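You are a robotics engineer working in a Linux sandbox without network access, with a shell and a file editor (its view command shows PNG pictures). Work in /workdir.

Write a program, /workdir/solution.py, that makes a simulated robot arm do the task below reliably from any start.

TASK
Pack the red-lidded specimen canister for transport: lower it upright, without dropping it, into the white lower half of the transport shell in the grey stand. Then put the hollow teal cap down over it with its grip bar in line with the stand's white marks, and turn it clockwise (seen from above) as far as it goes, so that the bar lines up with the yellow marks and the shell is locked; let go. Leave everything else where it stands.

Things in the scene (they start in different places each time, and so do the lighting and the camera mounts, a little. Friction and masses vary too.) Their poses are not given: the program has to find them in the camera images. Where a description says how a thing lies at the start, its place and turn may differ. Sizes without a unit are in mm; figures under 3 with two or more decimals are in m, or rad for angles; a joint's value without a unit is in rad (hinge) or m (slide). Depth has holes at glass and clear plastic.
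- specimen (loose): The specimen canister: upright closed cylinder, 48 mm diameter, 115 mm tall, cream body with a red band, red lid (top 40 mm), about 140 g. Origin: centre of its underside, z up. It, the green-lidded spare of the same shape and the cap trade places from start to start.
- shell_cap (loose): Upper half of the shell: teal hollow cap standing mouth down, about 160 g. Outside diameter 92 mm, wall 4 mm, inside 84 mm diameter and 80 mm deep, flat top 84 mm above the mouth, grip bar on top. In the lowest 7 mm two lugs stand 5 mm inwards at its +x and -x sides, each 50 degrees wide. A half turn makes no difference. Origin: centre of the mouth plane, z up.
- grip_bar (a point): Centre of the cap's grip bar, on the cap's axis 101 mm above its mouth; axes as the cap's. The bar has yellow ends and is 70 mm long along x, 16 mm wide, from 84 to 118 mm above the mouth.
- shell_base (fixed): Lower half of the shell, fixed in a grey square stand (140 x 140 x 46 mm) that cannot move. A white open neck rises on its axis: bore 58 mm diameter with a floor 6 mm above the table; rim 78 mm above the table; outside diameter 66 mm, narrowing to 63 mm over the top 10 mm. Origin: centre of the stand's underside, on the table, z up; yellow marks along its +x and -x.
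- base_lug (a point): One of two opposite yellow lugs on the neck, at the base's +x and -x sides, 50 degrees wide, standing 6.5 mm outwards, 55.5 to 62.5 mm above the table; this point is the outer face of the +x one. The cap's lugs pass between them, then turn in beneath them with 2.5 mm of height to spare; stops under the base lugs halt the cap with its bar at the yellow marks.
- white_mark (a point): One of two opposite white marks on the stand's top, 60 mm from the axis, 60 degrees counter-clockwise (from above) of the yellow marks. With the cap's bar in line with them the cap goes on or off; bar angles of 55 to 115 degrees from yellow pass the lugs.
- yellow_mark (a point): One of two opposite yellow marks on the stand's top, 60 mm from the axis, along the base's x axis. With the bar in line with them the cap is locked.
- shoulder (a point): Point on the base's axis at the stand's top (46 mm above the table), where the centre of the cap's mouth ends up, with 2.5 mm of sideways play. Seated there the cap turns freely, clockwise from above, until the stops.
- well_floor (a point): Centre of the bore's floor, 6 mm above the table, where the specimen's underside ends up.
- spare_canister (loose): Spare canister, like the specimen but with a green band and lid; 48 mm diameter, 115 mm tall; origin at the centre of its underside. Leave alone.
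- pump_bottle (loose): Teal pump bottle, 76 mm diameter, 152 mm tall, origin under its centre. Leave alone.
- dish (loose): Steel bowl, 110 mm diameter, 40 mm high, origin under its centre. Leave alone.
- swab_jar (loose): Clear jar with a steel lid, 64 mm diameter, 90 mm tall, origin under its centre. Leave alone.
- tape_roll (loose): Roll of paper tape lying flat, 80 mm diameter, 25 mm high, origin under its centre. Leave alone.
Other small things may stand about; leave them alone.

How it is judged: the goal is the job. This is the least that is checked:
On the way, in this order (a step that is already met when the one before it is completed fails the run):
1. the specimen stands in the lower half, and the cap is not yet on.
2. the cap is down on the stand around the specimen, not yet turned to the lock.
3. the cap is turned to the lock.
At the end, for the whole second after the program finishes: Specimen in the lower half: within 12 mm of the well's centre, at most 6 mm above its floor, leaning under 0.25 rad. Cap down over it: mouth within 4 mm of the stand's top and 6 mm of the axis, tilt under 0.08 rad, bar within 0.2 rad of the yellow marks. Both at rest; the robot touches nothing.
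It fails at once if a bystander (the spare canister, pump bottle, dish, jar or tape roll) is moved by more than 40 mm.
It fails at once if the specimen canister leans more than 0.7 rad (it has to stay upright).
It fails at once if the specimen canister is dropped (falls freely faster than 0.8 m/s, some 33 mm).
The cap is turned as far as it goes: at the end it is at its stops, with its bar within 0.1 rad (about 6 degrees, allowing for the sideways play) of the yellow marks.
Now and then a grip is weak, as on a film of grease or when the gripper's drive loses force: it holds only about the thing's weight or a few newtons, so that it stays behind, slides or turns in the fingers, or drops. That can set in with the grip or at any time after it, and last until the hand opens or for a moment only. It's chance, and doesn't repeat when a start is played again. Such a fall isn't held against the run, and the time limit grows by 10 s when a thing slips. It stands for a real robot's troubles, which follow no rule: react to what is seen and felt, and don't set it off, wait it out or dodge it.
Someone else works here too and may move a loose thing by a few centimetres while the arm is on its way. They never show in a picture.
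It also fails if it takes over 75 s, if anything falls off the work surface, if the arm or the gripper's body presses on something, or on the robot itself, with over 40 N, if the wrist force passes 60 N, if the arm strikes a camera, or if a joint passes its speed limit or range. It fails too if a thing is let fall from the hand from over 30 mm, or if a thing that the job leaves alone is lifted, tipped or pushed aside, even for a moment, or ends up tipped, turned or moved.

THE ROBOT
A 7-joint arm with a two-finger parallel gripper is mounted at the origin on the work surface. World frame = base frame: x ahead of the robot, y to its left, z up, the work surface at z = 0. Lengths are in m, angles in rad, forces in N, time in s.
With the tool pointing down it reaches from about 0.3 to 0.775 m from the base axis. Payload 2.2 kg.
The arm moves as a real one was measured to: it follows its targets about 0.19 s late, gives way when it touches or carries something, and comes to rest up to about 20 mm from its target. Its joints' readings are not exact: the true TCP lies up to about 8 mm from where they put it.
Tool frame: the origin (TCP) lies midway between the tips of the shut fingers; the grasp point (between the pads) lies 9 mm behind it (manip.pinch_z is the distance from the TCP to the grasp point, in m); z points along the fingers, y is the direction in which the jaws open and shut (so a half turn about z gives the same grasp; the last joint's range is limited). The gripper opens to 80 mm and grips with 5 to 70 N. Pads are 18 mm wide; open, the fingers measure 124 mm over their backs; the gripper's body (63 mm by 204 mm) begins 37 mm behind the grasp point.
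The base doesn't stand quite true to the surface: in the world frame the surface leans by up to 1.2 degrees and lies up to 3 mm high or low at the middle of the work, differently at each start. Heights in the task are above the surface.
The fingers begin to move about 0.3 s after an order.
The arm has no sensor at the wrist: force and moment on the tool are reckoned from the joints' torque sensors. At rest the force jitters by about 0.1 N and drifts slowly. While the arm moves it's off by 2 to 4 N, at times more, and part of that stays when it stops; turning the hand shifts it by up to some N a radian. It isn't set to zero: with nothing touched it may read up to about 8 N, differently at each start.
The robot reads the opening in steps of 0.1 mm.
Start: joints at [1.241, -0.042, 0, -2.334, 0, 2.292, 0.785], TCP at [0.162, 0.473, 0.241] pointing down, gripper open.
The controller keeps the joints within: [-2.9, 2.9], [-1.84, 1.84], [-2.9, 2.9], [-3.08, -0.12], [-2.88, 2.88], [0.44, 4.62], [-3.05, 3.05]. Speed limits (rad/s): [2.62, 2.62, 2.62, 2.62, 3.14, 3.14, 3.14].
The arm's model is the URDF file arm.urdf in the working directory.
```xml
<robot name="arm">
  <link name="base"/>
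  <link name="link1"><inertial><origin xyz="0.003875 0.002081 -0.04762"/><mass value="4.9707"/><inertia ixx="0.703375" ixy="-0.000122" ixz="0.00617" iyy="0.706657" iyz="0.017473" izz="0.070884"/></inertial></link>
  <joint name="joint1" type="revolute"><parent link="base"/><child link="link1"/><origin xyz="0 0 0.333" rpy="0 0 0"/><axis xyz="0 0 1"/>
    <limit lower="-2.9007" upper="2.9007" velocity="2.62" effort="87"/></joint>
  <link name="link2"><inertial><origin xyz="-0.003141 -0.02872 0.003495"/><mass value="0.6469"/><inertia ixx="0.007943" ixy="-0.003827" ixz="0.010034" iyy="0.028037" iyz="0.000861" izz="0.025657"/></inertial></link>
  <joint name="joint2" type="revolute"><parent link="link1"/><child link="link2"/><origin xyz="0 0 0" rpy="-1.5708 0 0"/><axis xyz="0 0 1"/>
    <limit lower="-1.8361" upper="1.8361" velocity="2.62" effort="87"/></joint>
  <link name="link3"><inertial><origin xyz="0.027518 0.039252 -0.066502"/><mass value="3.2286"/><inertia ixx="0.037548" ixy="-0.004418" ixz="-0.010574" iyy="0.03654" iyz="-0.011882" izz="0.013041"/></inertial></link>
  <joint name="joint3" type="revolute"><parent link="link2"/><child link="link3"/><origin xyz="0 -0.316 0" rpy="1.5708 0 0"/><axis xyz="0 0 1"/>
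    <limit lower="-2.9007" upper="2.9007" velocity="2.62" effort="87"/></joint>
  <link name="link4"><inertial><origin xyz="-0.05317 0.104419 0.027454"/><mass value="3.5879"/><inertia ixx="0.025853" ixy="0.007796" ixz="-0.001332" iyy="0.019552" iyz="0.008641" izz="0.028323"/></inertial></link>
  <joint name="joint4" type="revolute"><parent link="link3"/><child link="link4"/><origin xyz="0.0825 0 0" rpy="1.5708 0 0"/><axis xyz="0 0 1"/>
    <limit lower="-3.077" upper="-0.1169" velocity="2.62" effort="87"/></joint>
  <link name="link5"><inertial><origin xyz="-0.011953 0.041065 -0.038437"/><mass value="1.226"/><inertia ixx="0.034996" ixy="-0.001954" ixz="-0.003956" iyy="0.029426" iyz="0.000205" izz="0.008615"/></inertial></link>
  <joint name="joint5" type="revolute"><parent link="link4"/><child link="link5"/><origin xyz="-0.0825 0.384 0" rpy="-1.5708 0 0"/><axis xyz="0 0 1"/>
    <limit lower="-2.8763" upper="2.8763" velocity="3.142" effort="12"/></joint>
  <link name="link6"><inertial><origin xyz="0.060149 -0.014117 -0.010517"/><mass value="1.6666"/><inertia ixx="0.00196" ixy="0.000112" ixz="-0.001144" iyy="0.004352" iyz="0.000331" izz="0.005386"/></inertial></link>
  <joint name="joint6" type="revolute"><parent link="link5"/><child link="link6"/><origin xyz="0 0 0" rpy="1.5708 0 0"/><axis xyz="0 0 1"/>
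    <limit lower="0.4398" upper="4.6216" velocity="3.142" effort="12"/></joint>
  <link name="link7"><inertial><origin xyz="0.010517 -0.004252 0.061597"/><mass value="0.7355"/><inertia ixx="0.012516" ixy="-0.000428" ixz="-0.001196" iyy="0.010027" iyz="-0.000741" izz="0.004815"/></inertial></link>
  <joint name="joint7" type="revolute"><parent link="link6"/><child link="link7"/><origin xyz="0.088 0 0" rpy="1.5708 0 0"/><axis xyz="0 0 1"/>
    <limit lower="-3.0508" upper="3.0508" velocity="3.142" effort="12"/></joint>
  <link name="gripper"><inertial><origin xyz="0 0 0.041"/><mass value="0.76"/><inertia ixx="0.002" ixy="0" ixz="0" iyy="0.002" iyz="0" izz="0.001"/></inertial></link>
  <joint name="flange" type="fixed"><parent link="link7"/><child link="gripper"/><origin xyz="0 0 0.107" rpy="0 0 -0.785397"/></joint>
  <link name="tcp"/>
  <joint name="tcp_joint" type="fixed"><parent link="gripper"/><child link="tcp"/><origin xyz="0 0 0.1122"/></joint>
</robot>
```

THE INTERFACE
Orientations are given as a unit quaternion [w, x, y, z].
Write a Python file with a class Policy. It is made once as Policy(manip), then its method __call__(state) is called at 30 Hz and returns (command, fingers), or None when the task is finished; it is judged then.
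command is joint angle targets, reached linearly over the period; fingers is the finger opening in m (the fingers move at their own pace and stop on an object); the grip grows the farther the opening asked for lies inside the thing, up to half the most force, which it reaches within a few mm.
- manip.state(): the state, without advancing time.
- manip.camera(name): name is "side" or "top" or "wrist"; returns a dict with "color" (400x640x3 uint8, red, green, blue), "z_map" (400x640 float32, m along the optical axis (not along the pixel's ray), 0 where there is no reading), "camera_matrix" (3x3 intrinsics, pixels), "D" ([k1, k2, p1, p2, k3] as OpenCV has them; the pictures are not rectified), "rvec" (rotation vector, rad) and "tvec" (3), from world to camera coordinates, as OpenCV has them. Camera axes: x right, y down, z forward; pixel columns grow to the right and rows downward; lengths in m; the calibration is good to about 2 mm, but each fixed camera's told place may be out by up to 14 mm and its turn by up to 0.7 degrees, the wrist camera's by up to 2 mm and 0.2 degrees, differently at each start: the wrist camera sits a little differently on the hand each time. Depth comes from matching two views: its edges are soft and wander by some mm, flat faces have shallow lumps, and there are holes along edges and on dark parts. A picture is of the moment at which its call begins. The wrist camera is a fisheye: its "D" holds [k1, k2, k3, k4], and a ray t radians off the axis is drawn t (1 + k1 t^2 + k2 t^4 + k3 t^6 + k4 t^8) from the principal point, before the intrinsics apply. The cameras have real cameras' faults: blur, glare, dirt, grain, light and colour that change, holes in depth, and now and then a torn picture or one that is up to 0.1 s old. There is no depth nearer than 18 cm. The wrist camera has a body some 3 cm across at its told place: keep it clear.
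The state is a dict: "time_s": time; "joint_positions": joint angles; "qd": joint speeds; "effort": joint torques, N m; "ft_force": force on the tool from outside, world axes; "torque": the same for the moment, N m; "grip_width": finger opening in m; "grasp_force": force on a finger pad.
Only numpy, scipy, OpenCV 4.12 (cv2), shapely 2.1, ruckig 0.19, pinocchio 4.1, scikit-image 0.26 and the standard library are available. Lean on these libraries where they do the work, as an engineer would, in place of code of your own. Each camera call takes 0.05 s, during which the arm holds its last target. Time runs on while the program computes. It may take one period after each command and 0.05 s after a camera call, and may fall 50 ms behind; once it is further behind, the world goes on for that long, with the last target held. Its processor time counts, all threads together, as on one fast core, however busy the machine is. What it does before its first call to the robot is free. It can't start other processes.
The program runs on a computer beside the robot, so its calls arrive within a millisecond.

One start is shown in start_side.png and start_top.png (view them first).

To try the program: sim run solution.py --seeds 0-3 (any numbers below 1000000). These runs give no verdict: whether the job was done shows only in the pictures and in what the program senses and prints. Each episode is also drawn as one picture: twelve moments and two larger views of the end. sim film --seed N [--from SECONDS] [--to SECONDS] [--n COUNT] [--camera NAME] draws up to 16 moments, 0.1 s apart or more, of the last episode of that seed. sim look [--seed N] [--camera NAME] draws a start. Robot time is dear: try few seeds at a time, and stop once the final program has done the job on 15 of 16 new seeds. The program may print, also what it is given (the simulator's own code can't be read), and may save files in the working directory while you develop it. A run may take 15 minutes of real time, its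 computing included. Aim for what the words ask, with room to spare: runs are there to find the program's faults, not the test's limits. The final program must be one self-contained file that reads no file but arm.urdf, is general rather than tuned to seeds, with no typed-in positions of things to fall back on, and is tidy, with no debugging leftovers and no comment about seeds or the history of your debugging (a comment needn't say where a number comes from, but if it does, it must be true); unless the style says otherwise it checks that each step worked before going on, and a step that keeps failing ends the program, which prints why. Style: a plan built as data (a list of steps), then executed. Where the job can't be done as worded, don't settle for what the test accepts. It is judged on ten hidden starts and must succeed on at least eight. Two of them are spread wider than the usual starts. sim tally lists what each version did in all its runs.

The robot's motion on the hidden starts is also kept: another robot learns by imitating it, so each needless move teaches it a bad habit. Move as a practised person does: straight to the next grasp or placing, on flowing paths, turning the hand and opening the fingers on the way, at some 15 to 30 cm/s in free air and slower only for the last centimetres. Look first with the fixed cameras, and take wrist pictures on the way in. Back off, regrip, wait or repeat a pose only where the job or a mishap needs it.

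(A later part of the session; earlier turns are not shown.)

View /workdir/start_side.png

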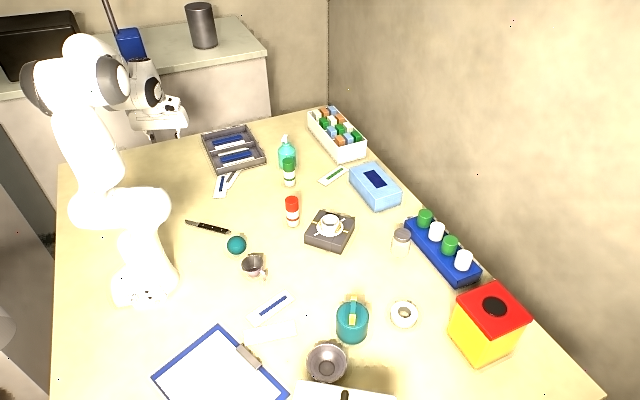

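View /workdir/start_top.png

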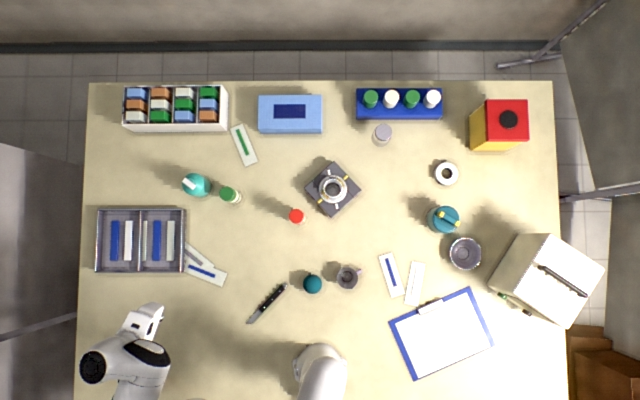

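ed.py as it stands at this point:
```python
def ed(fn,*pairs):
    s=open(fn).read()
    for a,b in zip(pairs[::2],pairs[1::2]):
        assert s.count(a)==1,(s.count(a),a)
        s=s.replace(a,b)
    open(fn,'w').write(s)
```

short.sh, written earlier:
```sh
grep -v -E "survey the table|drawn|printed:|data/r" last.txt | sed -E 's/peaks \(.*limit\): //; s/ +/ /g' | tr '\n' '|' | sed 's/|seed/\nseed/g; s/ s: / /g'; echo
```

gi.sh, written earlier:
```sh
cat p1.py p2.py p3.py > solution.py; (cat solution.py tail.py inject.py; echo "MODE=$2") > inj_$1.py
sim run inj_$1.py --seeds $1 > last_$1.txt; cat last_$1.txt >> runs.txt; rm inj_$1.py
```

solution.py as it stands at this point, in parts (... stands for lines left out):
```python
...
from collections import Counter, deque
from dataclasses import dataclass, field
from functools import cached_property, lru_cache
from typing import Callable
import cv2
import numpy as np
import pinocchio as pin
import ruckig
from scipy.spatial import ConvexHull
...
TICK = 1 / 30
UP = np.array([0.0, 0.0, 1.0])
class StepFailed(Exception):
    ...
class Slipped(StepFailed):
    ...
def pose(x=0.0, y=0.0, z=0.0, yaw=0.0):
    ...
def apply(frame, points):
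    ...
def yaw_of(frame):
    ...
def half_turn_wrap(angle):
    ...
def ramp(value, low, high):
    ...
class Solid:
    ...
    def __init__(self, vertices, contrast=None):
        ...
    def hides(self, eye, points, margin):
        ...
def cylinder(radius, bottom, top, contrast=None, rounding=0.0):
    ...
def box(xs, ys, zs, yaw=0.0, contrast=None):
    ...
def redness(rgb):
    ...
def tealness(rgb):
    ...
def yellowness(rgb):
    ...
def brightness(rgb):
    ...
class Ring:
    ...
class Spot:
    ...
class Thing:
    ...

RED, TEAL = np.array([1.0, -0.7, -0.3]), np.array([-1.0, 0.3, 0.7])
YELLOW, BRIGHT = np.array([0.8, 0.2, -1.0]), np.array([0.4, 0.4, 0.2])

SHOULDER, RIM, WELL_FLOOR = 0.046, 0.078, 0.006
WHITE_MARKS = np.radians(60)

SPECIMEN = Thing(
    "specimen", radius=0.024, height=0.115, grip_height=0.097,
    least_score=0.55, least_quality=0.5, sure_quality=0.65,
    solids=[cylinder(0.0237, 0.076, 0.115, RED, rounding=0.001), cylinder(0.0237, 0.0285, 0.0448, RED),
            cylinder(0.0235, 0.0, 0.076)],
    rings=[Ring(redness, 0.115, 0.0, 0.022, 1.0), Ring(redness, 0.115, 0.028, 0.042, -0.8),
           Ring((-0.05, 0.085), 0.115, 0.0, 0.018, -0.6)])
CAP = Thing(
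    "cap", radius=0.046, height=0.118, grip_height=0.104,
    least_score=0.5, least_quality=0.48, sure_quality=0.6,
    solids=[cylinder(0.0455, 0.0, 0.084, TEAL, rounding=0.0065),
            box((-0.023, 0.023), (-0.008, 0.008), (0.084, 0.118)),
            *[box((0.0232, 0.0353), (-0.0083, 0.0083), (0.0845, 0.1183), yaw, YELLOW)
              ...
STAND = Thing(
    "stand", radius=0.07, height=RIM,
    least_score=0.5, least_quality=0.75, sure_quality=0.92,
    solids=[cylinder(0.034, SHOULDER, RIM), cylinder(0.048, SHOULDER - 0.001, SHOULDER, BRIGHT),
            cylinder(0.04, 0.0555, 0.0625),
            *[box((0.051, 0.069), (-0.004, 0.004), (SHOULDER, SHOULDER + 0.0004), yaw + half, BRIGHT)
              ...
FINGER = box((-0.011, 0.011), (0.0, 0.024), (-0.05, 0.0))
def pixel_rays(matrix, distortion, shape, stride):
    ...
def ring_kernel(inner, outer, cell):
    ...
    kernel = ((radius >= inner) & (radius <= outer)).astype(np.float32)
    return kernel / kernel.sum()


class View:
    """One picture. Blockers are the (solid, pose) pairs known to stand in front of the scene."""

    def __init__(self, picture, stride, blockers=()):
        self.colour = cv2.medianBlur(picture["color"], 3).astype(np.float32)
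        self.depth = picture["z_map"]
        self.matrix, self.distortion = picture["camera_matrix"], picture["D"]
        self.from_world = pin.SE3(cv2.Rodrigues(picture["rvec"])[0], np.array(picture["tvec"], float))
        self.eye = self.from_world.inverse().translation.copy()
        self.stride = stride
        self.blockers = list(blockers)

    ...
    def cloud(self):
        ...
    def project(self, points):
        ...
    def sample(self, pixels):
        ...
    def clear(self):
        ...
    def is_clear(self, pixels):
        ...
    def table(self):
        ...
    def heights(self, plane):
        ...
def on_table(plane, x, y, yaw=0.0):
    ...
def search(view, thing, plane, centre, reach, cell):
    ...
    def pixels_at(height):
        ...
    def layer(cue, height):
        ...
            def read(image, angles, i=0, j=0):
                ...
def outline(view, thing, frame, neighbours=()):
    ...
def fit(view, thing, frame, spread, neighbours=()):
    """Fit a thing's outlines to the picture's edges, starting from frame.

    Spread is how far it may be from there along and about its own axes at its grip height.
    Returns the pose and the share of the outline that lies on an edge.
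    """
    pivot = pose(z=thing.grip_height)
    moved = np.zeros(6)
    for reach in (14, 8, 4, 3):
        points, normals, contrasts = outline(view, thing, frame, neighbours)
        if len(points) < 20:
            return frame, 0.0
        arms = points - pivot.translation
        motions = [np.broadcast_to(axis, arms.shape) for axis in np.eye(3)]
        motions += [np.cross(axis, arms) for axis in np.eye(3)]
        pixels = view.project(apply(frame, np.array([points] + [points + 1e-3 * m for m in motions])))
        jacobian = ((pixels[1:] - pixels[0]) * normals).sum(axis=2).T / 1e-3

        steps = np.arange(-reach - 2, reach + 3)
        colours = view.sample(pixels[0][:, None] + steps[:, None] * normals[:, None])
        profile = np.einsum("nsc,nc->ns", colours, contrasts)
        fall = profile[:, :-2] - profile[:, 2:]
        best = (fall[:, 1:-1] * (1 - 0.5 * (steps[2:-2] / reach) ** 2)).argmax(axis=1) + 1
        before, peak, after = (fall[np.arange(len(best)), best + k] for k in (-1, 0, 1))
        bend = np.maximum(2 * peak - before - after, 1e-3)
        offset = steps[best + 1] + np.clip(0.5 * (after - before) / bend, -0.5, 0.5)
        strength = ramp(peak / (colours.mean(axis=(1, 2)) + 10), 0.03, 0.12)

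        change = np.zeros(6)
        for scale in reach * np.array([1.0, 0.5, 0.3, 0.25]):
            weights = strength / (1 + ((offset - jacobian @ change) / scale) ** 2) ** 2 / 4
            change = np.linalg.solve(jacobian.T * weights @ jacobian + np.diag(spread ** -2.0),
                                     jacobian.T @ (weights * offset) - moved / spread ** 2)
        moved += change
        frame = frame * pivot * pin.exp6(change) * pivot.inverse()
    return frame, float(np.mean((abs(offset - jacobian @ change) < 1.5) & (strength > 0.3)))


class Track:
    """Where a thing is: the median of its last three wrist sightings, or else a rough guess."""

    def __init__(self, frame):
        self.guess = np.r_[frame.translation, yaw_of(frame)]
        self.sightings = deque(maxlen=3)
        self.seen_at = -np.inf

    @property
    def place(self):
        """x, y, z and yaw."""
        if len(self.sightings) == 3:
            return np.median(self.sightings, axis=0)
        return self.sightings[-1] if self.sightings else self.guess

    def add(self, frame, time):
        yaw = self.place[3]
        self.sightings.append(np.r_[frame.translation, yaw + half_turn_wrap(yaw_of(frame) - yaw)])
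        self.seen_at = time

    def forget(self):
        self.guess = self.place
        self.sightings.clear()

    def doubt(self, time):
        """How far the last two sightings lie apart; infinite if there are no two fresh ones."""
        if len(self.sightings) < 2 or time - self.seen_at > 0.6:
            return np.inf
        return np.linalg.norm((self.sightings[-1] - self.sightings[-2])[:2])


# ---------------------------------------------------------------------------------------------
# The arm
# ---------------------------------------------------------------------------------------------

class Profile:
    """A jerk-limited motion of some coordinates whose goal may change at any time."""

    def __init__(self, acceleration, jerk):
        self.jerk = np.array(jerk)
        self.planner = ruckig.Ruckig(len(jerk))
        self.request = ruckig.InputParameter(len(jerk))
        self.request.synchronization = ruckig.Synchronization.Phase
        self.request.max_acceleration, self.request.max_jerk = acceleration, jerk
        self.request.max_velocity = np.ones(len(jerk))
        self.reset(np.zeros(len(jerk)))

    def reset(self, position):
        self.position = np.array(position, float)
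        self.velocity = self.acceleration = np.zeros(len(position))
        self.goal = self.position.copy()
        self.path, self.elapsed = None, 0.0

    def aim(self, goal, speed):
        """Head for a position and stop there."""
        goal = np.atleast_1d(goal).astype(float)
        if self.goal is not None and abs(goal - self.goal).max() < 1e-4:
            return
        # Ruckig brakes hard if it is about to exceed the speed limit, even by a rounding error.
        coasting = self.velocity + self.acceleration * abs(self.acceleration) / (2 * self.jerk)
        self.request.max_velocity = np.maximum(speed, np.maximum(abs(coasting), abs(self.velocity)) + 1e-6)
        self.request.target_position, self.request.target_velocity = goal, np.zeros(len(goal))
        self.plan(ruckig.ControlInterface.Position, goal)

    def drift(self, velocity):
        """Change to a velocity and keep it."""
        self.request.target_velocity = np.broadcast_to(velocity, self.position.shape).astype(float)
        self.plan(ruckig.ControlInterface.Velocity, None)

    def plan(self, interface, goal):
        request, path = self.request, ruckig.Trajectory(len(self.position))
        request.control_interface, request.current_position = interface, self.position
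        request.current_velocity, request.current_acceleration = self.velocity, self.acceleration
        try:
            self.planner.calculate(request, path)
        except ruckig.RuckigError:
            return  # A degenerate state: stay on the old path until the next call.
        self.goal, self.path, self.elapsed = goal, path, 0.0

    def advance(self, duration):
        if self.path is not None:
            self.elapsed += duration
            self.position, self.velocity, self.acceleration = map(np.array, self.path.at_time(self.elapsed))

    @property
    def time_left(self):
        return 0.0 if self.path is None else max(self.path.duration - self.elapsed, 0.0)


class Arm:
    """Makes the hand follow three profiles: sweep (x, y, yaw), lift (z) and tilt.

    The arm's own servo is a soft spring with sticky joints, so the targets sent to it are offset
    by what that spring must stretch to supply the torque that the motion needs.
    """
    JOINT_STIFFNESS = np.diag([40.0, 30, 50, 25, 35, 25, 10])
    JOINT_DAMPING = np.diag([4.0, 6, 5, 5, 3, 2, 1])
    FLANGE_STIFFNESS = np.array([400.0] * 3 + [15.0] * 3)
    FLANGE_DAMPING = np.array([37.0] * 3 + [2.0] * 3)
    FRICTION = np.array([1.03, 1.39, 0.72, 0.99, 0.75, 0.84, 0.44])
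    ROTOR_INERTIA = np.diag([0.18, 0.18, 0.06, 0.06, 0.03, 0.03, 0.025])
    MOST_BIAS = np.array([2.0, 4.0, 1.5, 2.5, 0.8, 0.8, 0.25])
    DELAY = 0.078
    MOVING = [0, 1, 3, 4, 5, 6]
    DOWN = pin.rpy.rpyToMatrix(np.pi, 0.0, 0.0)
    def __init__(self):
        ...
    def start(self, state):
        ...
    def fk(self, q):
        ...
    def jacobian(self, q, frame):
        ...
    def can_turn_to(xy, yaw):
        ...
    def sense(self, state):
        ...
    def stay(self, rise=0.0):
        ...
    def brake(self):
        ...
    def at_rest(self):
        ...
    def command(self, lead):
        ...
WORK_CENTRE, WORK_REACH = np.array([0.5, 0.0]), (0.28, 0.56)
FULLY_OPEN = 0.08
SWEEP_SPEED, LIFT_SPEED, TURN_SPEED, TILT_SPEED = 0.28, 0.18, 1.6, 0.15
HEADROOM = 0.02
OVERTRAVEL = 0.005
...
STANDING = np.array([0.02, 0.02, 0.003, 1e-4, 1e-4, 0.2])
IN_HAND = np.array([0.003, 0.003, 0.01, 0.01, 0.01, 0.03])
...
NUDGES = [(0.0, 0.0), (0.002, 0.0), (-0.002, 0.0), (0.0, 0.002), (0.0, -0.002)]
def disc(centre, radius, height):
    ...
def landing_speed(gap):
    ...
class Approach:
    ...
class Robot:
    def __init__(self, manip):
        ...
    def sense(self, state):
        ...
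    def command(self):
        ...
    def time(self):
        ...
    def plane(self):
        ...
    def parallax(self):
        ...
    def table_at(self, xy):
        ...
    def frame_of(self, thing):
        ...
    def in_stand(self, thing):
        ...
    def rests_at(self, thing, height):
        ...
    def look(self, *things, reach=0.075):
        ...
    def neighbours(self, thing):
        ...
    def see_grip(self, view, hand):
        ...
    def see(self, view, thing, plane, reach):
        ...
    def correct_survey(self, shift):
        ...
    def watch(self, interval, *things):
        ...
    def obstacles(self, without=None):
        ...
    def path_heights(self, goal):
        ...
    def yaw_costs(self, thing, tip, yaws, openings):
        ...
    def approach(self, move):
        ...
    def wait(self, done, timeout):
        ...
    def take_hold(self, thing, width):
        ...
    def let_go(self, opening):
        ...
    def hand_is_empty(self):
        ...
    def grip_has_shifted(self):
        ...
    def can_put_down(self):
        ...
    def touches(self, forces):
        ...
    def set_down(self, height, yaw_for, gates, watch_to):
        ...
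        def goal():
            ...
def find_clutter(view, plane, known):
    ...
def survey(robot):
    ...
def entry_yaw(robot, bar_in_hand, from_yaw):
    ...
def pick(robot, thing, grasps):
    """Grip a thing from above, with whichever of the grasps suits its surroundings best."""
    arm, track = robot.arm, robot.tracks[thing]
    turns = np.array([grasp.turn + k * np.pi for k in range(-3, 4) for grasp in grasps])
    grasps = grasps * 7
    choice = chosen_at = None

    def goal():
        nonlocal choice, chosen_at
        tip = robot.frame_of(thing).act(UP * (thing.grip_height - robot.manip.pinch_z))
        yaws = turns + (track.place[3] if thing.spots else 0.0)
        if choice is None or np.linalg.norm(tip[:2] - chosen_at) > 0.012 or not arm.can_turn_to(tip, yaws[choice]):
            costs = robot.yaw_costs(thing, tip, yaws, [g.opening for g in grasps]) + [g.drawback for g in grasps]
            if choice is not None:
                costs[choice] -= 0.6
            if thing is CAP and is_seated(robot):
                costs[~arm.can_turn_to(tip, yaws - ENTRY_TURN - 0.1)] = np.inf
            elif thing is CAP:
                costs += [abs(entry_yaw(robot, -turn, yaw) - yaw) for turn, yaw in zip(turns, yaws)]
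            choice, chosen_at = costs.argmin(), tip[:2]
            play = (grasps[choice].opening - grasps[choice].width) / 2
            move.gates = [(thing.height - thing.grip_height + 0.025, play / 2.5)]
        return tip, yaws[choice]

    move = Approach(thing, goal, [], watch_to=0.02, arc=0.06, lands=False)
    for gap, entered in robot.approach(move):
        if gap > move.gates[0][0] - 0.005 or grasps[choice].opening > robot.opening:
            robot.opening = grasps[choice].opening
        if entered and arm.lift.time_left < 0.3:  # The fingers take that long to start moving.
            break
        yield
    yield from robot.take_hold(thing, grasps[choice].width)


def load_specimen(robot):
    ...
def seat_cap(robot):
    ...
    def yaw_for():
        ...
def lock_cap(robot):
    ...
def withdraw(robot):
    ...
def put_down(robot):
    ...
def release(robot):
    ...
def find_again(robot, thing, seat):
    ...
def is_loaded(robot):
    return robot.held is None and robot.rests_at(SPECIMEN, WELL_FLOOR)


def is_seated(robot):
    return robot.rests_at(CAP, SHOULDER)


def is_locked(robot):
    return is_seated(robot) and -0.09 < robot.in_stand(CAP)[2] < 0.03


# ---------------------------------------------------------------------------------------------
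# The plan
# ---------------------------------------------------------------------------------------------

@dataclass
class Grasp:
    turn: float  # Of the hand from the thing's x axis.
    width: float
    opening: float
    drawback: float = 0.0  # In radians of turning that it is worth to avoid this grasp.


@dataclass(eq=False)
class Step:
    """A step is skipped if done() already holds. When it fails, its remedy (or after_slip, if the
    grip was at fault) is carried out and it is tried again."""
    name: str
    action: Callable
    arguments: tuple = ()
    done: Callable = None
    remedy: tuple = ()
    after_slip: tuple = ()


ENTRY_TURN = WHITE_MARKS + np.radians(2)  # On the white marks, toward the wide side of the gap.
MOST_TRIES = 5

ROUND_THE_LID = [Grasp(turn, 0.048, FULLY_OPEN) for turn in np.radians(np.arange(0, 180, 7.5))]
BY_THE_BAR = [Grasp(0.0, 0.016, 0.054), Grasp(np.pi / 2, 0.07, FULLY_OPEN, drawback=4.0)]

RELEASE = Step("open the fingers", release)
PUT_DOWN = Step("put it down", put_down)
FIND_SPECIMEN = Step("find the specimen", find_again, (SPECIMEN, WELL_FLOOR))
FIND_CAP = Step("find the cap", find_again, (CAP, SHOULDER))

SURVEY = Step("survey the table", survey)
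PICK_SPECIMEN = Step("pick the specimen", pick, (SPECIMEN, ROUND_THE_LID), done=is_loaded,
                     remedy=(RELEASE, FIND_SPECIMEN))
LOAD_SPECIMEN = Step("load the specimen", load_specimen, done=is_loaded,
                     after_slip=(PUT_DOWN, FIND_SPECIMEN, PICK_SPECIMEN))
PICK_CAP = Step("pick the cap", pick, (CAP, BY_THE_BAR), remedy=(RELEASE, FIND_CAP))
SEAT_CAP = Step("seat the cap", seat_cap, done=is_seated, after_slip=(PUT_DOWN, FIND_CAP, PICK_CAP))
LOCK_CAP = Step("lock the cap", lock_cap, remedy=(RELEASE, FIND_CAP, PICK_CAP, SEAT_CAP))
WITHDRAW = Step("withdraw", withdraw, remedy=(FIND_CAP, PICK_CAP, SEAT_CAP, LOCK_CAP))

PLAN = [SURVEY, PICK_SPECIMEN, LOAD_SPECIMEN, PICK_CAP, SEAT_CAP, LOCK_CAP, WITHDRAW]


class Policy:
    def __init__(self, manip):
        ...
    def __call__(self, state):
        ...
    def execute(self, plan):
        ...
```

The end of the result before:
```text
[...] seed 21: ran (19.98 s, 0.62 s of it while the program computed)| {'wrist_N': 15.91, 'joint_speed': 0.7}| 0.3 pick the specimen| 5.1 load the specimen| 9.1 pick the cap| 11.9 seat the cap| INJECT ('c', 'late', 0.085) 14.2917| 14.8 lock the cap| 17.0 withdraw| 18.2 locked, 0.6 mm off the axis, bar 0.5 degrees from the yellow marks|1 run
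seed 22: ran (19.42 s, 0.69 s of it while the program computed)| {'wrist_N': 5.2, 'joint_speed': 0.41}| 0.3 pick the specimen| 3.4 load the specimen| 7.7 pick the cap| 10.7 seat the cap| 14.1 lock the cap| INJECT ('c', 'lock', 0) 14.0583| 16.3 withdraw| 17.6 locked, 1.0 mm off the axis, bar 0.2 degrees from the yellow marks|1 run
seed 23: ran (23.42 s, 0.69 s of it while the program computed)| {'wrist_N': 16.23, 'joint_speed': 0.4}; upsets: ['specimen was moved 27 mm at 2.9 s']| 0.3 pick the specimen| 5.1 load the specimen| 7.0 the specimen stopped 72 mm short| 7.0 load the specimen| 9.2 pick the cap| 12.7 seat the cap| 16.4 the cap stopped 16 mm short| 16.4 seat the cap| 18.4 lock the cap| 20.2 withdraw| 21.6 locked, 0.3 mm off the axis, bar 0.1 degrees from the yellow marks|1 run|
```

```bash
cd /workdir; sh gi.sh 24 "('s','late',0.09)"; sh gi.sh 25 "('c','late',0.135)"; cat last_2[45].txt > last.txt; sh short.sh; awk 'length>112{print FILENAME": "FNR": "length}' solution.py; wc -l solution.py
```

```bash
cd /workdir; cat p3.py | head -420
```

```text
seed 24: ran (17.83 s, 0.57 s of it while the program computed)| {'wrist_N': 4.91, 'joint_speed': 0.41}; upsets: ['specimen was moved 35 mm at 1.5 s']| 0.3 pick the specimen| 3.7 load the specimen| INJECT ('s', 'late', 0.09) 5.6083| 6.2 the specimen slipped out of the fingers| 6.2 put it down| 6.6 find the specimen| 6.7 pick the cap| 9.5 seat the cap| 12.9 lock the cap| 14.8 withdraw| 16.1 locked, 1.1 mm off the axis, bar -0.0 degrees from the yellow marks|1 run
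seed 25: ran (20.84 s, 0.62 s of it while the program computed)| {'wrist_N': 8.42, 'joint_speed': 0.4}| 0.3 pick the specimen| 3.7 load the specimen| 7.2 pick the cap| 10.6 seat the cap| INJECT ('c', 'late', 0.135) 13.0417| 13.5 the cap stopped 19 mm short| 13.5 seat the cap| 13.6 the cap slipped out of the fingers| 13.6 put it down| 14.0 find the cap| 14.2 pick the cap| 15.7 lock the cap| 17.7 withdraw| 19.0 locked, 0.7 mm off the axis, bar 0.3 degrees from the yellow marks|1 run|
solution.py: 993: 114
solution.py: 1069: 115
solution.py: 1070: 113
1301 solution.py
```

```text
# ---------------------------------------------------------------------------------------------
# The robot: what it knows, and the skills that the steps are made of
# ---------------------------------------------------------------------------------------------

WORK_CENTRE, WORK_REACH = np.array([0.5, 0.0]), (0.28, 0.56)
FULLY_OPEN = 0.08
SWEEP_SPEED, LIFT_SPEED, TURN_SPEED, TILT_SPEED = 0.28, 0.18, 1.6, 0.15
HEADROOM = 0.02
OVERTRAVEL = 0.005

# How far a pose may be from its first guess: along x, y, z and about x, y, z.
STANDING = np.array([0.02, 0.02, 0.003, 1e-4, 1e-4, 0.2])
IN_HAND = np.array([0.003, 0.003, 0.01, 0.01, 0.01, 0.03])

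# Sideways offsets, in the stand's frame, for successive tries at lowering a thing.
NUDGES = [(0.0, 0.0), (0.002, 0.0), (-0.002, 0.0), (0.0, 0.002), (0.0, -0.002)]


def disc(centre, radius, height):
    """Obstacle points (x, y, height) that stand for an upright cylinder."""
    angles = np.linspace(0, 2 * np.pi, 24, endpoint=False)
    return np.array([[centre[0] + r * np.cos(a), centre[1] + r * np.sin(a), height]
                     for r in (radius / 2, radius) for a in angles])


def landing_speed(gap):
    return np.clip(2.8 * gap, 0.02, 0.15)


@dataclass
class Approach:
    """A move that ends by coming straight down on a thing, which is watched down to watch_to.

    goal() gives the TCP's final position and yaw from the latest sightings. Each gate is a height
    above the goal and the misalignment allowed to pass it. The way there arches above the first gate
    by arc. A move that lands comes down ever more slowly and goes on until it is stopped.
    """
    thing: Thing
    goal: Callable
    gates: list
    watch_to: float
    arc: float
    lands: bool


class Robot:
    def __init__(self, manip):
        self.manip = manip
        self.arm = Arm()
        self.state = None
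        self.opening = FULLY_OPEN
        self.mount = None  # The hand's pose in the wrist camera's frame.
        self.planes = deque(maxlen=5)
        self.true_slope = None
        self.tracks = {}
        self.clutter = np.zeros((0, 3))
        self.surveyed = {}  # Places by the fixed cameras, until the wrist camera has corrected them.
        self.held = None
        self.grip = self.first_grip = None  # The held thing's pose in the hand.
        self.grip_width, self.picked_at = 0.0, None
        self.grips = deque(maxlen=3)
        self.blocked = Counter()
        self.look_due, self.looked_at = False, -np.inf

    def sense(self, state):
        if self.state is None:
            self.arm.start(state)
        self.state = state
        self.arm.sense(state)

    def command(self):
        return self.arm.command(lead=0.025 if self.look_due else 0.0), self.opening

    @property
    def time(self):
        return self.state["time_s"]

    # -- knowing where things are

    @property
    def plane(self):
        """The table's plane near the hand: the median of the recent measurements."""
        here = np.r_[self.arm.hand.translation[:2], 1.0]
        slopes = np.median(self.planes, axis=0)[:2]
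        return np.r_[slopes, np.median(np.array(self.planes) @ here) - slopes @ here[:2]]

    @property
    def parallax(self):
        """The hand tilts a little more than its joints tell, which shows as a false slope of the
        table and makes things seem to shift as the hand rises. This is that shift."""
        false_slope = self.plane[:2] - self.true_slope
        return np.r_[false_slope * (self.arm.hand.translation[2] - 0.15), 0.0]

    def table_at(self, xy):
        return self.plane @ [xy[0], xy[1], 1.0]

    def frame_of(self, thing):
        if thing is self.held:
            return self.arm.hand * self.grip
        x, y, z, yaw = self.tracks[thing].place
        return pin.SE3(on_table(self.plane, x, y, yaw).rotation, np.array([x, y, z]) + self.parallax)

    def in_stand(self, thing):
        """A thing's distance from the stand's axis, its height and its turn from the yellow marks."""
        relative = self.frame_of(STAND).actInv(self.frame_of(thing))
        return (np.linalg.norm(relative.translation[:2]), relative.translation[2],
                half_turn_wrap(yaw_of(relative)))

    def rests_at(self, thing, height):
        off_axis, reached, _ = self.in_stand(thing)
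        return off_axis < 0.011 and abs(reached - height) < 0.006

    def look(self, *things, reach=0.075):
        """Take a wrist picture; update the table, the thing in the hand and the things named."""
        view = View(self.manip.camera("wrist"), 4)
        hand = view.from_world.actInv(self.mount)  # Where the hand was when the picture was taken.
        view.blockers = [(FINGER, hand * pose(yaw=side) * pose(y=self.state["grip_width"] / 2))
                         for side in (0, np.pi)]
        if self.held:
            self.see_grip(view, hand)
            view.blockers += [(solid, hand * self.grip) for solid in self.held.solids]
        plane = view.table()
        if plane is not None:
            self.planes.append(plane)
        if self.surveyed:
            self.tracks[STAND].guess[2] = self.table_at(self.surveyed[STAND])
        for thing in things:
            self.see(view, thing, self.plane if plane is None else plane, reach)
        self.sense(self.manip.state())
        self.look_due, self.looked_at = False, self.time

    def neighbours(self, thing):
        return [(other.solids[0], self.frame_of(other)) for other in self.tracks
                if other is not thing and other is not self.held]

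    def see_grip(self, view, hand):
        neighbours = self.neighbours(self.held)
        frame, quality = fit(view, self.held, hand * self.grip, IN_HAND, neighbours)
        if quality < 0.48:
            twists = [pose(yaw=-0.15), pose(yaw=0.15)] if self.held.spots else []
            for slip in [pose(z=0.01), pose(z=0.02), *twists]:
                slid = fit(view, self.held, hand * slip * self.grip, IN_HAND, neighbours)
                if slid[1] > quality + 0.1:
                    frame, quality = slid
        if quality > 0.35:
            change = pin.log6(self.first_grip.actInv(hand.actInv(frame))).vector
            if abs((change - np.median(self.grips, axis=0)) * [1, 1, 1, 0.1, 0.1, 0.1]).max() > 0.003:
                self.grips.clear()
            self.grips.append(change)
            self.grip = self.first_grip * pin.exp6(np.median(self.grips, axis=0))

    def see(self, view, thing, plane, reach):
        """Fit a thing where it is thought to be; unless it is there, search around that place."""
        track, neighbours = self.tracks[thing], self.neighbours(thing)
        frame, quality = fit(view, thing, self.frame_of(thing), STANDING, neighbours)
        settled = thing is STAND and not self.surveyed
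        if not settled and (quality < thing.sure_quality or not track.sightings):
            raised = track.place[2] - self.table_at(track.place) if self.in_stand(thing)[0] < 0.03 else 0.0
            level = plane + UP * (0.0 if thing is STAND else raised)
            rough, score = search(view, thing, level, track.place[:2], reach, reach / 25)
            if score > thing.least_score:
                for yaw in {yaw_of(rough), track.place[3]} if thing.spots else {0.0}:
                    found = fit(view, thing, on_table(level, *rough.translation[:2], yaw), STANDING, neighbours)
                    if found[1] > quality:
                        frame, quality = found
        if quality > thing.least_quality:
            track.add(pose(*-self.parallax) * frame, self.time)
            if thing is STAND and self.surveyed and track.doubt(self.time) < 0.003:
                self.correct_survey(track.place[:2] - self.surveyed[STAND])

    def correct_survey(self, shift):
        """The stand cannot move, so its first sighting tells how far the whole survey is out."""
        self.surveyed = {}
        self.clutter[:, :2] += shift
        self.tracks[CAP].guess[:2] += shift

    def watch(self, interval, *things):
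        """Call once a period: takes a picture at this interval, announcing it a period ahead."""
        if self.look_due:
            self.look(*things)
        else:
            self.look_due = self.time - self.looked_at > interval - 2.5 * TICK

    # -- keeping clear

    def obstacles(self, without=None):
        """Points (x, y, height above the table) of all that stands about."""
        points = [self.clutter]
        for thing, track in self.tracks.items():
            if thing is not self.held and thing is not without:
                radius = 0.04 if thing is STAND else thing.radius
                raised = max(track.place[2] - self.table_at(track.place), 0.0)
                points.append(disc(track.place, radius, thing.height + raised))
        points = np.vstack(points)
        if self.surveyed and not self.held:
            # If the specimen is off its surveyed place, it was moved or the whole survey is out.
            shift = self.tracks[SPECIMEN].place[:2] - self.surveyed[SPECIMEN]
            points = np.vstack([points, points + np.r_[shift, 0.0]])
        return points

    def path_heights(self, goal):
        """Distances along the straight way to goal, and the least height of the TCP at each."""
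        here = self.arm.sweep.position[:2]
        way = goal[:2] - here
        distances = np.arange(0.0, np.linalg.norm(way) + 0.01, 0.01)
        way = way / (np.linalg.norm(way) + 1e-9)
        points = self.obstacles()
        along, across = np.array([way, [-way[1], way[0]]]) @ (points[:, :2] - here).T
        near = (abs(across) < 0.14) & (along > -0.14) & (along < distances[-1] + 0.14)
        along, across, heights = along[near], across[near], points[near, 2]
        ranges = np.hypot(along - distances[:, None], across)
        # The gripper's body, the fingers and the load: reach, depth below the TCP, points that count.
        parts = [(0.125, -0.046, True), (self.state["grip_width"] / 2 + 0.045, 0.0, True)]
        if self.held:
            parts.append((self.held.radius + 0.03, self.grip.translation[2], along > 0))
        least = np.max([np.where((ranges < radius) & counts, heights, 0.0).max(axis=1, initial=0.0) + hang
                        for radius, hang, counts in parts], axis=0)
        return distances, least + HEADROOM + max(self.table_at(here), self.table_at(goal))

    def yaw_costs(self, thing, tip, yaws, openings):
        """What speaks against each yaw of the hand, down at tip over a thing: having to turn,
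        and far more so, coming near anything else."""
        points = self.obstacles(without=thing)
        offsets, above = points[:, :2] - tip[:2], points[:, 2] - (tip[2] - self.table_at(tip))
        near = (np.linalg.norm(offsets, axis=1) < 0.16) & (above > -0.012)
        (dx, dy), above = offsets[near].T, above[near]
        yaws, openings = (np.reshape(a, (-1, 1)) for a in (yaws, openings))
        x, y = np.cos(yaws) * dx + np.sin(yaws) * dy, np.sin(yaws) * dx - np.cos(yaws) * dy
        gaps = np.full(len(yaws), 0.035)
        # The fingers, the gripper's body and the camera: centre, half sizes, height above the TCP.
        for centre, half, underside in (((0.0, 0.0), (0.011, openings / 2 + 0.022), 0.0),
                                        ((0.0, 0.0), (0.032, 0.102), 0.046),
                                        ((0.08, 0.017), (0.018, 0.018), 0.075)):
            out_x, out_y = abs(x - centre[0]) - half[0], abs(y - centre[1]) - half[1]
            gap = np.hypot(out_x.clip(0), out_y.clip(0)) + np.maximum(out_x, out_y).clip(None, 0)
            gaps = np.minimum(gaps, gap[:, above > underside - 0.012].min(axis=1, initial=np.inf))
        costs = abs(yaws[:, 0] - self.arm.sweep.position[2]) + 5000 * (0.035 - gaps) ** 2
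        return np.where(self.arm.can_turn_to(tip, yaws[:, 0]), costs, np.inf)

    # -- moving

    def approach(self, move):
        """Rise, cross and come down in one motion. Each period it yields the TCP's height above
        the goal and whether the first gate has been passed; the caller decides when it is over."""
        arm, track = self.arm, self.tracks[move.thing]
        track.forget()
        speed, passed, deadline = None, 0, np.inf
        start_height = arm.lift.position[0]
        while True:
            goal, yaw = move.goal()
            here, height = arm.sweep.position[:2], arm.lift.position[0]
            gap, distance = height - goal[2], np.linalg.norm(goal[:2] - here)
            slope = self.plane[:2]
            on_axis = goal[:2] - slope * np.clip(gap, 0.0, move.gates[0][0] + move.arc)
            distances, least = self.path_heights(goal)
            arm.tilt.aim([slope[1], -slope[0]], TILT_SPEED)

            if speed is None:
                lined_up = distance < 0.012 and abs(yaw - arm.sweep.position[2]) < 0.15
                if lined_up or (least < height + HEADROOM / 2 + 0.6 * distances).all():
                    share = np.maximum(abs(goal[:2] - here) / max(distance, 1e-6), 0.4)
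                    speed = np.r_[SWEEP_SPEED * share, TURN_SPEED]
            if speed is not None:
                arm.sweep.aim([*on_axis, yaw], speed)

            turn_left = abs(yaw - arm.sweep.position[2])
            error = max(np.linalg.norm(on_axis - here) + 0.04 * turn_left,
                        np.linalg.norm(arm.held_back[:2]), track.doubt(self.time) / 2)
            for gate, allowed in move.gates[passed:]:
                if gap > gate - 0.006 or error > 2 * allowed:
                    break
                passed += 1
            hover = max([gate for gate, allowed in move.gates[passed:] if error > allowed], default=0.0)
            wanted = goal[2] + hover
            if not passed and distance > 0.012:
                wanted += min(0.6 * distance, max(move.arc, start_height - wanted))
            if speed is None or distance > 0.03 or turn_left > 0.4:
                wanted = max(wanted, least.max())
            if move.lands and hover == 0:
                arm.lift.drift(-landing_speed(gap - OVERTRAVEL))
            else:
                arm.lift.aim(wanted, LIFT_SPEED)

            if distance < 0.03:
                deadline = min(deadline, self.time + 6.0)
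            if self.time > deadline or (distance < 0.012 and self.time > deadline - 4.5
                                        and not track.sightings):
                raise StepFailed(f"could not line up with the {move.thing.name}")
            yield arm.hand.translation[2] - goal[2], passed > 0
            if distance < 0.16 and gap > move.watch_to and speed is not None:
                self.watch(0.15, move.thing)
            elif self.held:
                self.watch(0.25)
            else:
                self.look_due = False

    def wait(self, done, timeout):
        """Let time pass until done() is true; returns whether it came true."""
        self.look_due = False
        deadline = self.time + timeout
        while not done():
            if self.time > deadline:
                return False
            yield
        return True

    def take_hold(self, thing, width):
        self.opening = width - 0.014
        yield from self.wait(lambda: self.state["grasp_force"] > 15
                             and self.state["grip_width"] < width + 0.002, 1.2)
        if abs(self.state["grip_width"] - width) > 0.004:
            raise StepFailed(f"the fingers did not close on the {thing.name}")
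        self.picked_at = self.frame_of(thing)
        grip = self.arm.hand.actInv(self.picked_at)
        self.grip = self.first_grip = pose(y=-grip.translation[1]) * grip  # The fingers centre it.
        self.held, self.grip_width, self.arm.load = thing, self.state["grip_width"], 1.5
        self.grips = deque([np.zeros(6)] * 2, maxlen=3)

    def let_go(self, opening):
        if self.held:
            self.tracks[self.held] = Track(pose(*-self.parallax) * self.frame_of(self.held))
        self.held, self.arm.load, self.opening = None, 0.0, min(opening, FULLY_OPEN)
        free = min(max(self.grip_width, self.state["grip_width"]) + 0.007, self.opening - 0.002)
        if not (yield from self.wait(lambda: self.state["grip_width"] > free, 1.5)):
            raise StepFailed("the fingers did not open")

    @property
    def hand_is_empty(self):
        return self.state["grip_width"] < self.grip_width - 0.005

    @property
    def grip_has_shifted(self):
        change = self.grip * self.first_grip.inverse()
        return (self.grip.translation[2] - self.first_grip.translation[2] > 0.006
                or np.linalg.norm(pin.log3(change.rotation)[:2]) > 0.06)

    def can_put_down(self):
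        """Whether the held thing is over the place it came from, or over open table."""
        below = self.frame_of(self.held).translation[:2]
        if np.linalg.norm(below - self.picked_at.translation[:2]) < 0.01:
            return True
        ahead = below + 0.28 * self.arm.sweep.velocity[:2]
        return np.linalg.norm(self.obstacles()[:, :2] - ahead, axis=1).min() > 0.11

    def touches(self, forces):
        """Whether the load has met something below it; forces is the caller's recent record."""
        forces.append(self.state["ft_force"][2])
        creeping = self.arm.lift.velocity[0] > -0.025
        return forces[-1] - np.median(forces) > 7 or self.arm.held_back[2] > (0.002 if creeping else 0.0035)

    def set_down(self, height, yaw_for, gates, watch_to):
        """Carry the held thing over the stand and lower it along the axis until it rests."""
        thing, arm = self.held, self.arm
        nudge = NUDGES[self.blocked[thing] % len(NUDGES)]
        hang = 0.0

        def goal():
            nonlocal hang
            yaw, grip = yaw_for(), self.grip.translation
            hang = max(hang - 0.0001, grip[2])  # Don't chase a thing that is pushed up in a weak grip.
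            offset = on_table(self.plane, 0, 0, yaw).rotation @ arm.DOWN @ np.r_[grip[:2], hang]
            return self.frame_of(STAND).act(np.r_[nudge, height - OVERTRAVEL]) - offset, yaw

        forces = deque(maxlen=12)
        for gap, entered in self.approach(Approach(STAND, goal, gates, watch_to, arc=0.02, lands=True)):
            if self.hand_is_empty:
                raise Slipped(f"the {thing.name} slipped out of the fingers")
            if not entered and self.grip_has_shifted and self.can_put_down():
                raise Slipped(f"the {thing.name} is sliding in the fingers")
            touching = self.touches(forces)
            if entered and (touching or gap < 0.001):
                break
            yield
        arm.stay(rise=0.0004)  # A cap that is pressed down would wander sideways as it turns.
        if not touching:
            self.look()
        if not self.rests_at(thing, height):
            self.blocked[thing] += 1
            raise StepFailed(f"the {thing.name} stopped {1000 * (self.in_stand(thing)[1] - height):.0f} mm short")


# ---------------------------------------------------------------------------------------------
# The steps
# ---------------------------------------------------------------------------------------------

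def find_clutter(view, plane, known):
    """Points (x, y, height) of what stands on the table, but for the arm and the known things."""
    heights = cv2.medianBlur(np.nan_to_num(view.heights(plane)), 3)
    arm = cv2.dilate((heights > 0.22).astype(np.uint8), np.ones((15, 15), np.uint8)) > 0
    xy = view.cloud[..., :2]
    standing = (heights > 0.02) & ~arm & (abs(xy - WORK_CENTRE) < (0.36, 0.7)).all(axis=2)
    points, teal = np.c_[xy[standing], heights[standing]], tealness(view.colour[standing]) > 0.5
    other = np.linalg.norm(points[:, :2], axis=1) > 0.2
    for thing, place in known.items():
        other &= np.linalg.norm(points[:, :2] - place, axis=1) > thing.radius + 0.014
    clutter = points[other][::3]
    # The bottle is the largest tall teal patch. Its thin pump head may have no depth readings.
    tall_teal = points[other & teal & (points[:, 2] > 0.09), :2]
    if len(tall_teal) > 30:
        bottle = tall_teal[max(KDTree(tall_teal).query_ball_point(tall_teal[::4], 0.04), key=len)]
        clutter = np.vstack([clutter, disc(bottle.mean(axis=0), 0.025, 0.152)])
    return clutter


def survey(robot):
    """Find the three things, and what stands about them, with the fixed cameras."""
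    yield
    top, side = View(robot.manip.camera("top"), 1), View(robot.manip.camera("side"), 2)
    robot.mount = View(robot.manip.camera("wrist"), 4).from_world * robot.arm.hand
    plane, side_plane = top.table(), side.table()
    if plane is None or side_plane is None:
        raise StepFailed("a fixed camera does not show the table")
    found = {}
    for thing in (SPECIMEN, CAP, STAND):
        found[thing], score = search(top, thing, plane, WORK_CENTRE, WORK_REACH, 0.004)
        if score < thing.least_score:
            found[thing], score = search(side, thing, side_plane, WORK_CENTRE, WORK_REACH, 0.004)
        if score < thing.least_score:
            raise StepFailed(f"the {thing.name} was not found")
    # The two cameras' calibration errors are independent, so the truth is likeliest half way.
```

```bash
cd /workdir; python3 - <<'E'
from ed import ed
ed('p1.py',"def __init__(self, picture, stride, blockers=()):","def __init__(self, picture, stride):","self.blockers = list(blockers)","self.blockers = []",
"SPECIMEN = Thing(","# Details that the task does not give (band, collar, marks, bar ends) were measured in wrist pictures.\nSPECIMEN = Thing(")
ed('p2.py',"    by what that spring must stretch to supply the torque that the motion needs.\n","    by what that spring must stretch to supply the torque that the motion needs. The figures\n    for the servo follow fits to recorded motions.\n")
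ed('p3.py',
'''        settled = thing is STAND and not self.surveyed
        if not settled and (quality < thing.sure_quality or not track.sightings):
            raised = track.place[2] - self.table_at(track.place) if self.in_stand(thing)[0] < 0.03 else 0.0
            level = plane + UP * (0.0 if thing is STAND else raised)
            rough, score = search(view, thing, level, track.place[:2], reach, reach / 25)
            if score > thing.least_score:
                for yaw in {yaw_of(rough), track.place[3]} if thing.spots else {0.0}:
                    found = fit(view, thing, on_table(level, *rough.translation[:2], yaw), STANDING, neighbours)
                    if found[1] > quality:
                        frame, quality = found
''','''        if quality < thing.sure_quality or (thing is not STAND and not track.sightings):
            off_axis, height, _ = self.in_stand(thing)
            level = plane + UP * (height if off_axis < 0.03 else 0.0)
            rough, score = search(view, thing, level, track.place[:2], reach, reach / 25)
            if score > thing.least_score:
                for yaw in [track.place[3], yaw_of(rough)] if thing.spots else [0.0]:
                    start = on_table(level, *rough.translation[:2], yaw)
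                    found = fit(view, thing, start, STANDING, neighbours)
                    if found[1] > quality + 0.04:
                        frame, quality = found
''',
'''        below = self.frame_of(self.held).translation[:2]
        if np.linalg.norm(below - self.picked_at.translation[:2]) < 0.01:
            return True
        ahead = below + 0.28 * self.arm.sweep.velocity[:2]
        return np.linalg.norm(self.obstacles()[:, :2] - ahead, axis=1).min() > 0.11
''','''        spot = self.frame_of(self.held).translation[:2] + 0.3 * self.arm.sweep.velocity[:2]
        return (np.linalg.norm(spot - self.picked_at.translation[:2]) < 0.01
                or np.linalg.norm(self.obstacles()[:, :2] - spot, axis=1).min() > 0.11)
''',
"Whether the held thing is over the place it came from, or over open table.","Whether the held thing would stop over the place it came from, or over open table.",
'''        self.picked_at = self.frame_of(thing)
''','''        if self.state["grasp_force"] < LEAST_GRIP:
            raise StepFailed(f"the grip on the {thing.name} is too weak")
        self.picked_at = self.frame_of(thing)
''',
"FULLY_OPEN = 0.08\n","FULLY_OPEN = 0.08\nLEAST_GRIP = 5.0\n",
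"    def grip_has_shifted(self):","    def grip_is_failing(self):","self.grip_has_shifted and","self.grip_is_failing and",
"[:2]) > 0.06)","[:2]) > 0.06\n                or self.state[\"grasp_force\"] < LEAST_GRIP)",
'''            raise StepFailed(f"the {thing.name} stopped {1000 * (self.in_stand(thing)[1] - height):.0f} mm short")''','''            short = self.in_stand(thing)[1] - height
            raise StepFailed(f"the {thing.name} stopped {1000 * short:.0f} mm short")''',
'''        if choice is None or np.linalg.norm(tip[:2] - chosen_at) > 0.012 or not arm.can_turn_to(tip, yaws[choice]):
            costs = robot.yaw_costs(thing, tip, yaws, [g.opening for g in grasps]) + [g.drawback for g in grasps]
            if choice is not None:
                costs[choice] -= 0.6
''','''        if (choice is None or np.linalg.norm(tip[:2] - chosen_at) > 0.012
                or not arm.can_turn_to(tip, yaws[choice])):
            costs = robot.yaw_costs(thing, tip, yaws, [grasp.opening for grasp in grasps])
            costs += [grasp.drawback for grasp in grasps]
            if choice is not None:
                costs[choice] -= 0.6  # Change plans only for a clear gain.
''',
"def is_locked(robot):\n    return is_seated(robot) and -0.09 < robot.in_stand(CAP)[2] < 0.03\n",
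"def is_locked(robot):\n    return is_seated(robot) and -0.08 < robot.in_stand(CAP)[2] < 0.03\n\n\ndef is_left_locked(robot):\n    return robot.held is None and is_locked(robot)\n",
"(CAP, BY_THE_BAR), remedy","(CAP, BY_THE_BAR), done=is_left_locked, remedy",
'lock_cap, remedy','lock_cap, done=is_left_locked, remedy',
"            arm.lift.aim" if False else "        arm.stay(rise=0.0004)  # A cap that is pressed down would wander sideways as it turns.\n        if not touching:\n            self.look()\n",
"        arm.stay(rise=0.0004)  # A cap that is pressed down would wander sideways as it turns.\n        if not touching:\n            self.look()\n",
"    grasps = grasps * 7\n","    grasps = grasps * (len(turns) // len(grasps))\n",
'''        self.true_slope = None
''','''        self.true_slope = None  # The table's, by the fixed cameras.
''',
)
E
cat p1.py p2.py p3.py > solution.py; awk 'length>112{print FNR": "length}' solution.py; python3 -c "import ast;ast.parse(open('solution.py').read())"; sim run solution.py --seeds 100-107 > last.txt; cat last.txt > final.txt; sh short.sh; grep picture last.txt
```

```text
seed 100: ran (17.89 s, 0.12 s of it while the program computed)| {'wrist_N': 5.41, 'joint_speed': 0.42}| 0.3 pick the specimen| 3.2 load the specimen| 7.2 pick the cap| 10.2 seat the cap| 13.4 lock the cap| 15.3 withdraw| 16.6 locked, 1.1 mm off the axis, bar 0.4 degrees from the yellow marks
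seed 101: ran (19.63 s, 0.12 s of it while the program computed)| {'wrist_N': 4.69, 'joint_speed': 0.53}| 0.3 pick the specimen| 5.0 load the specimen| 8.6 pick the cap| 11.7 seat the cap| 15.2 lock the cap| 17.0 withdraw| 18.3 locked, 0.2 mm off the axis, bar 0.1 degrees from the yellow marks
seed 102: ran (19.02 s, 0.12 s of it while the program computed)| {'wrist_N': 4.49, 'joint_speed': 0.4}; upsets: ['specimen was moved 26 mm at 2.1 s']| 0.3 pick the specimen| 4.3 load the specimen| 7.6 pick the cap| 10.8 seat the cap| 14.5 lock the cap| 16.4 withdraw| 17.7 locked, 0.3 mm off the axis, bar 0.1 degrees from the yellow marks
seed 103: ran (17.45 s, 0.13 s of it while the program computed)| {'wrist_N': 5.98, 'joint_speed': 0.41}; upsets: ['specimen was moved 18 mm at 1.5 s']| 0.3 pick the specimen| 3.2 load the specimen| 6.6 pick the cap| 9.6 seat the cap| 13.0 lock the cap| 14.8 withdraw| 16.1 locked, 0.5 mm off the axis, bar 0.5 degrees from the yellow marks
seed 104: ran (17.92 s, 0.12 s of it while the program computed)| {'wrist_N': 4.89, 'joint_speed': 0.42}| 0.3 pick the specimen| 3.5 load the specimen| 7.6 pick the cap| 10.2 seat the cap| 13.5 lock the cap| 15.3 withdraw| 16.6 locked, 0.0 mm off the axis, bar 0.4 degrees from the yellow marks
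seed 105: ran (21.11 s, 0.11 s of it while the program computed)| {'wrist_N': 5.78, 'joint_speed': 0.43}; upsets: ['specimen was moved 29 mm at 3.7 s']| 0.3 pick the specimen| 5.6 load the specimen| 9.5 pick the cap| 12.7 seat the cap| 16.6 lock the cap| 18.5 withdraw| 19.8 locked, 0.6 mm off the axis, bar 0.2 degrees from the yellow marks
seed 106: ran (19.75 s, 0.1 s of it while the program computed)| {'wrist_N': 4.55, 'joint_speed': 0.41}| 0.3 pick the specimen| 3.5 load the specimen| 7.8 pick the cap| 11.4 seat the cap| 15.3 lock the cap| 17.1 withdraw| 18.4 locked, 0.2 mm off the axis, bar -0.1 degrees from the yellow marks
seed 107: ran (17.33 s, 0.12 s of it while the program computed)| {'wrist_N': 5.18, 'joint_speed': 0.41}| 0.3 pick the specimen| 3.0 load the specimen| 6.6 pick the cap| 9.5 seat the cap| 12.8 lock the cap| 14.7 withdraw| 16.0 locked, 0.3 mm off the axis, bar 0.3 degrees from the yellow marks|8 run|
seed 100 drawn, picture: /workdir/pics/film_64_100.png
seed 101 drawn, picture: /workdir/pics/film_64_101.png
seed 102 drawn, picture: /workdir/pics/film_64_102.png
seed 103 drawn, picture: /workdir/pics/film_64_103.png
seed 104 drawn, picture: /workdir/pics/film_64_104.png
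seed 105 drawn, picture: /workdir/pics/film_64_105.png
seed 106 drawn, picture: /workdir/pics/film_64_106.png
seed 107 drawn, picture: /workdir/pics/film_64_107.png
```

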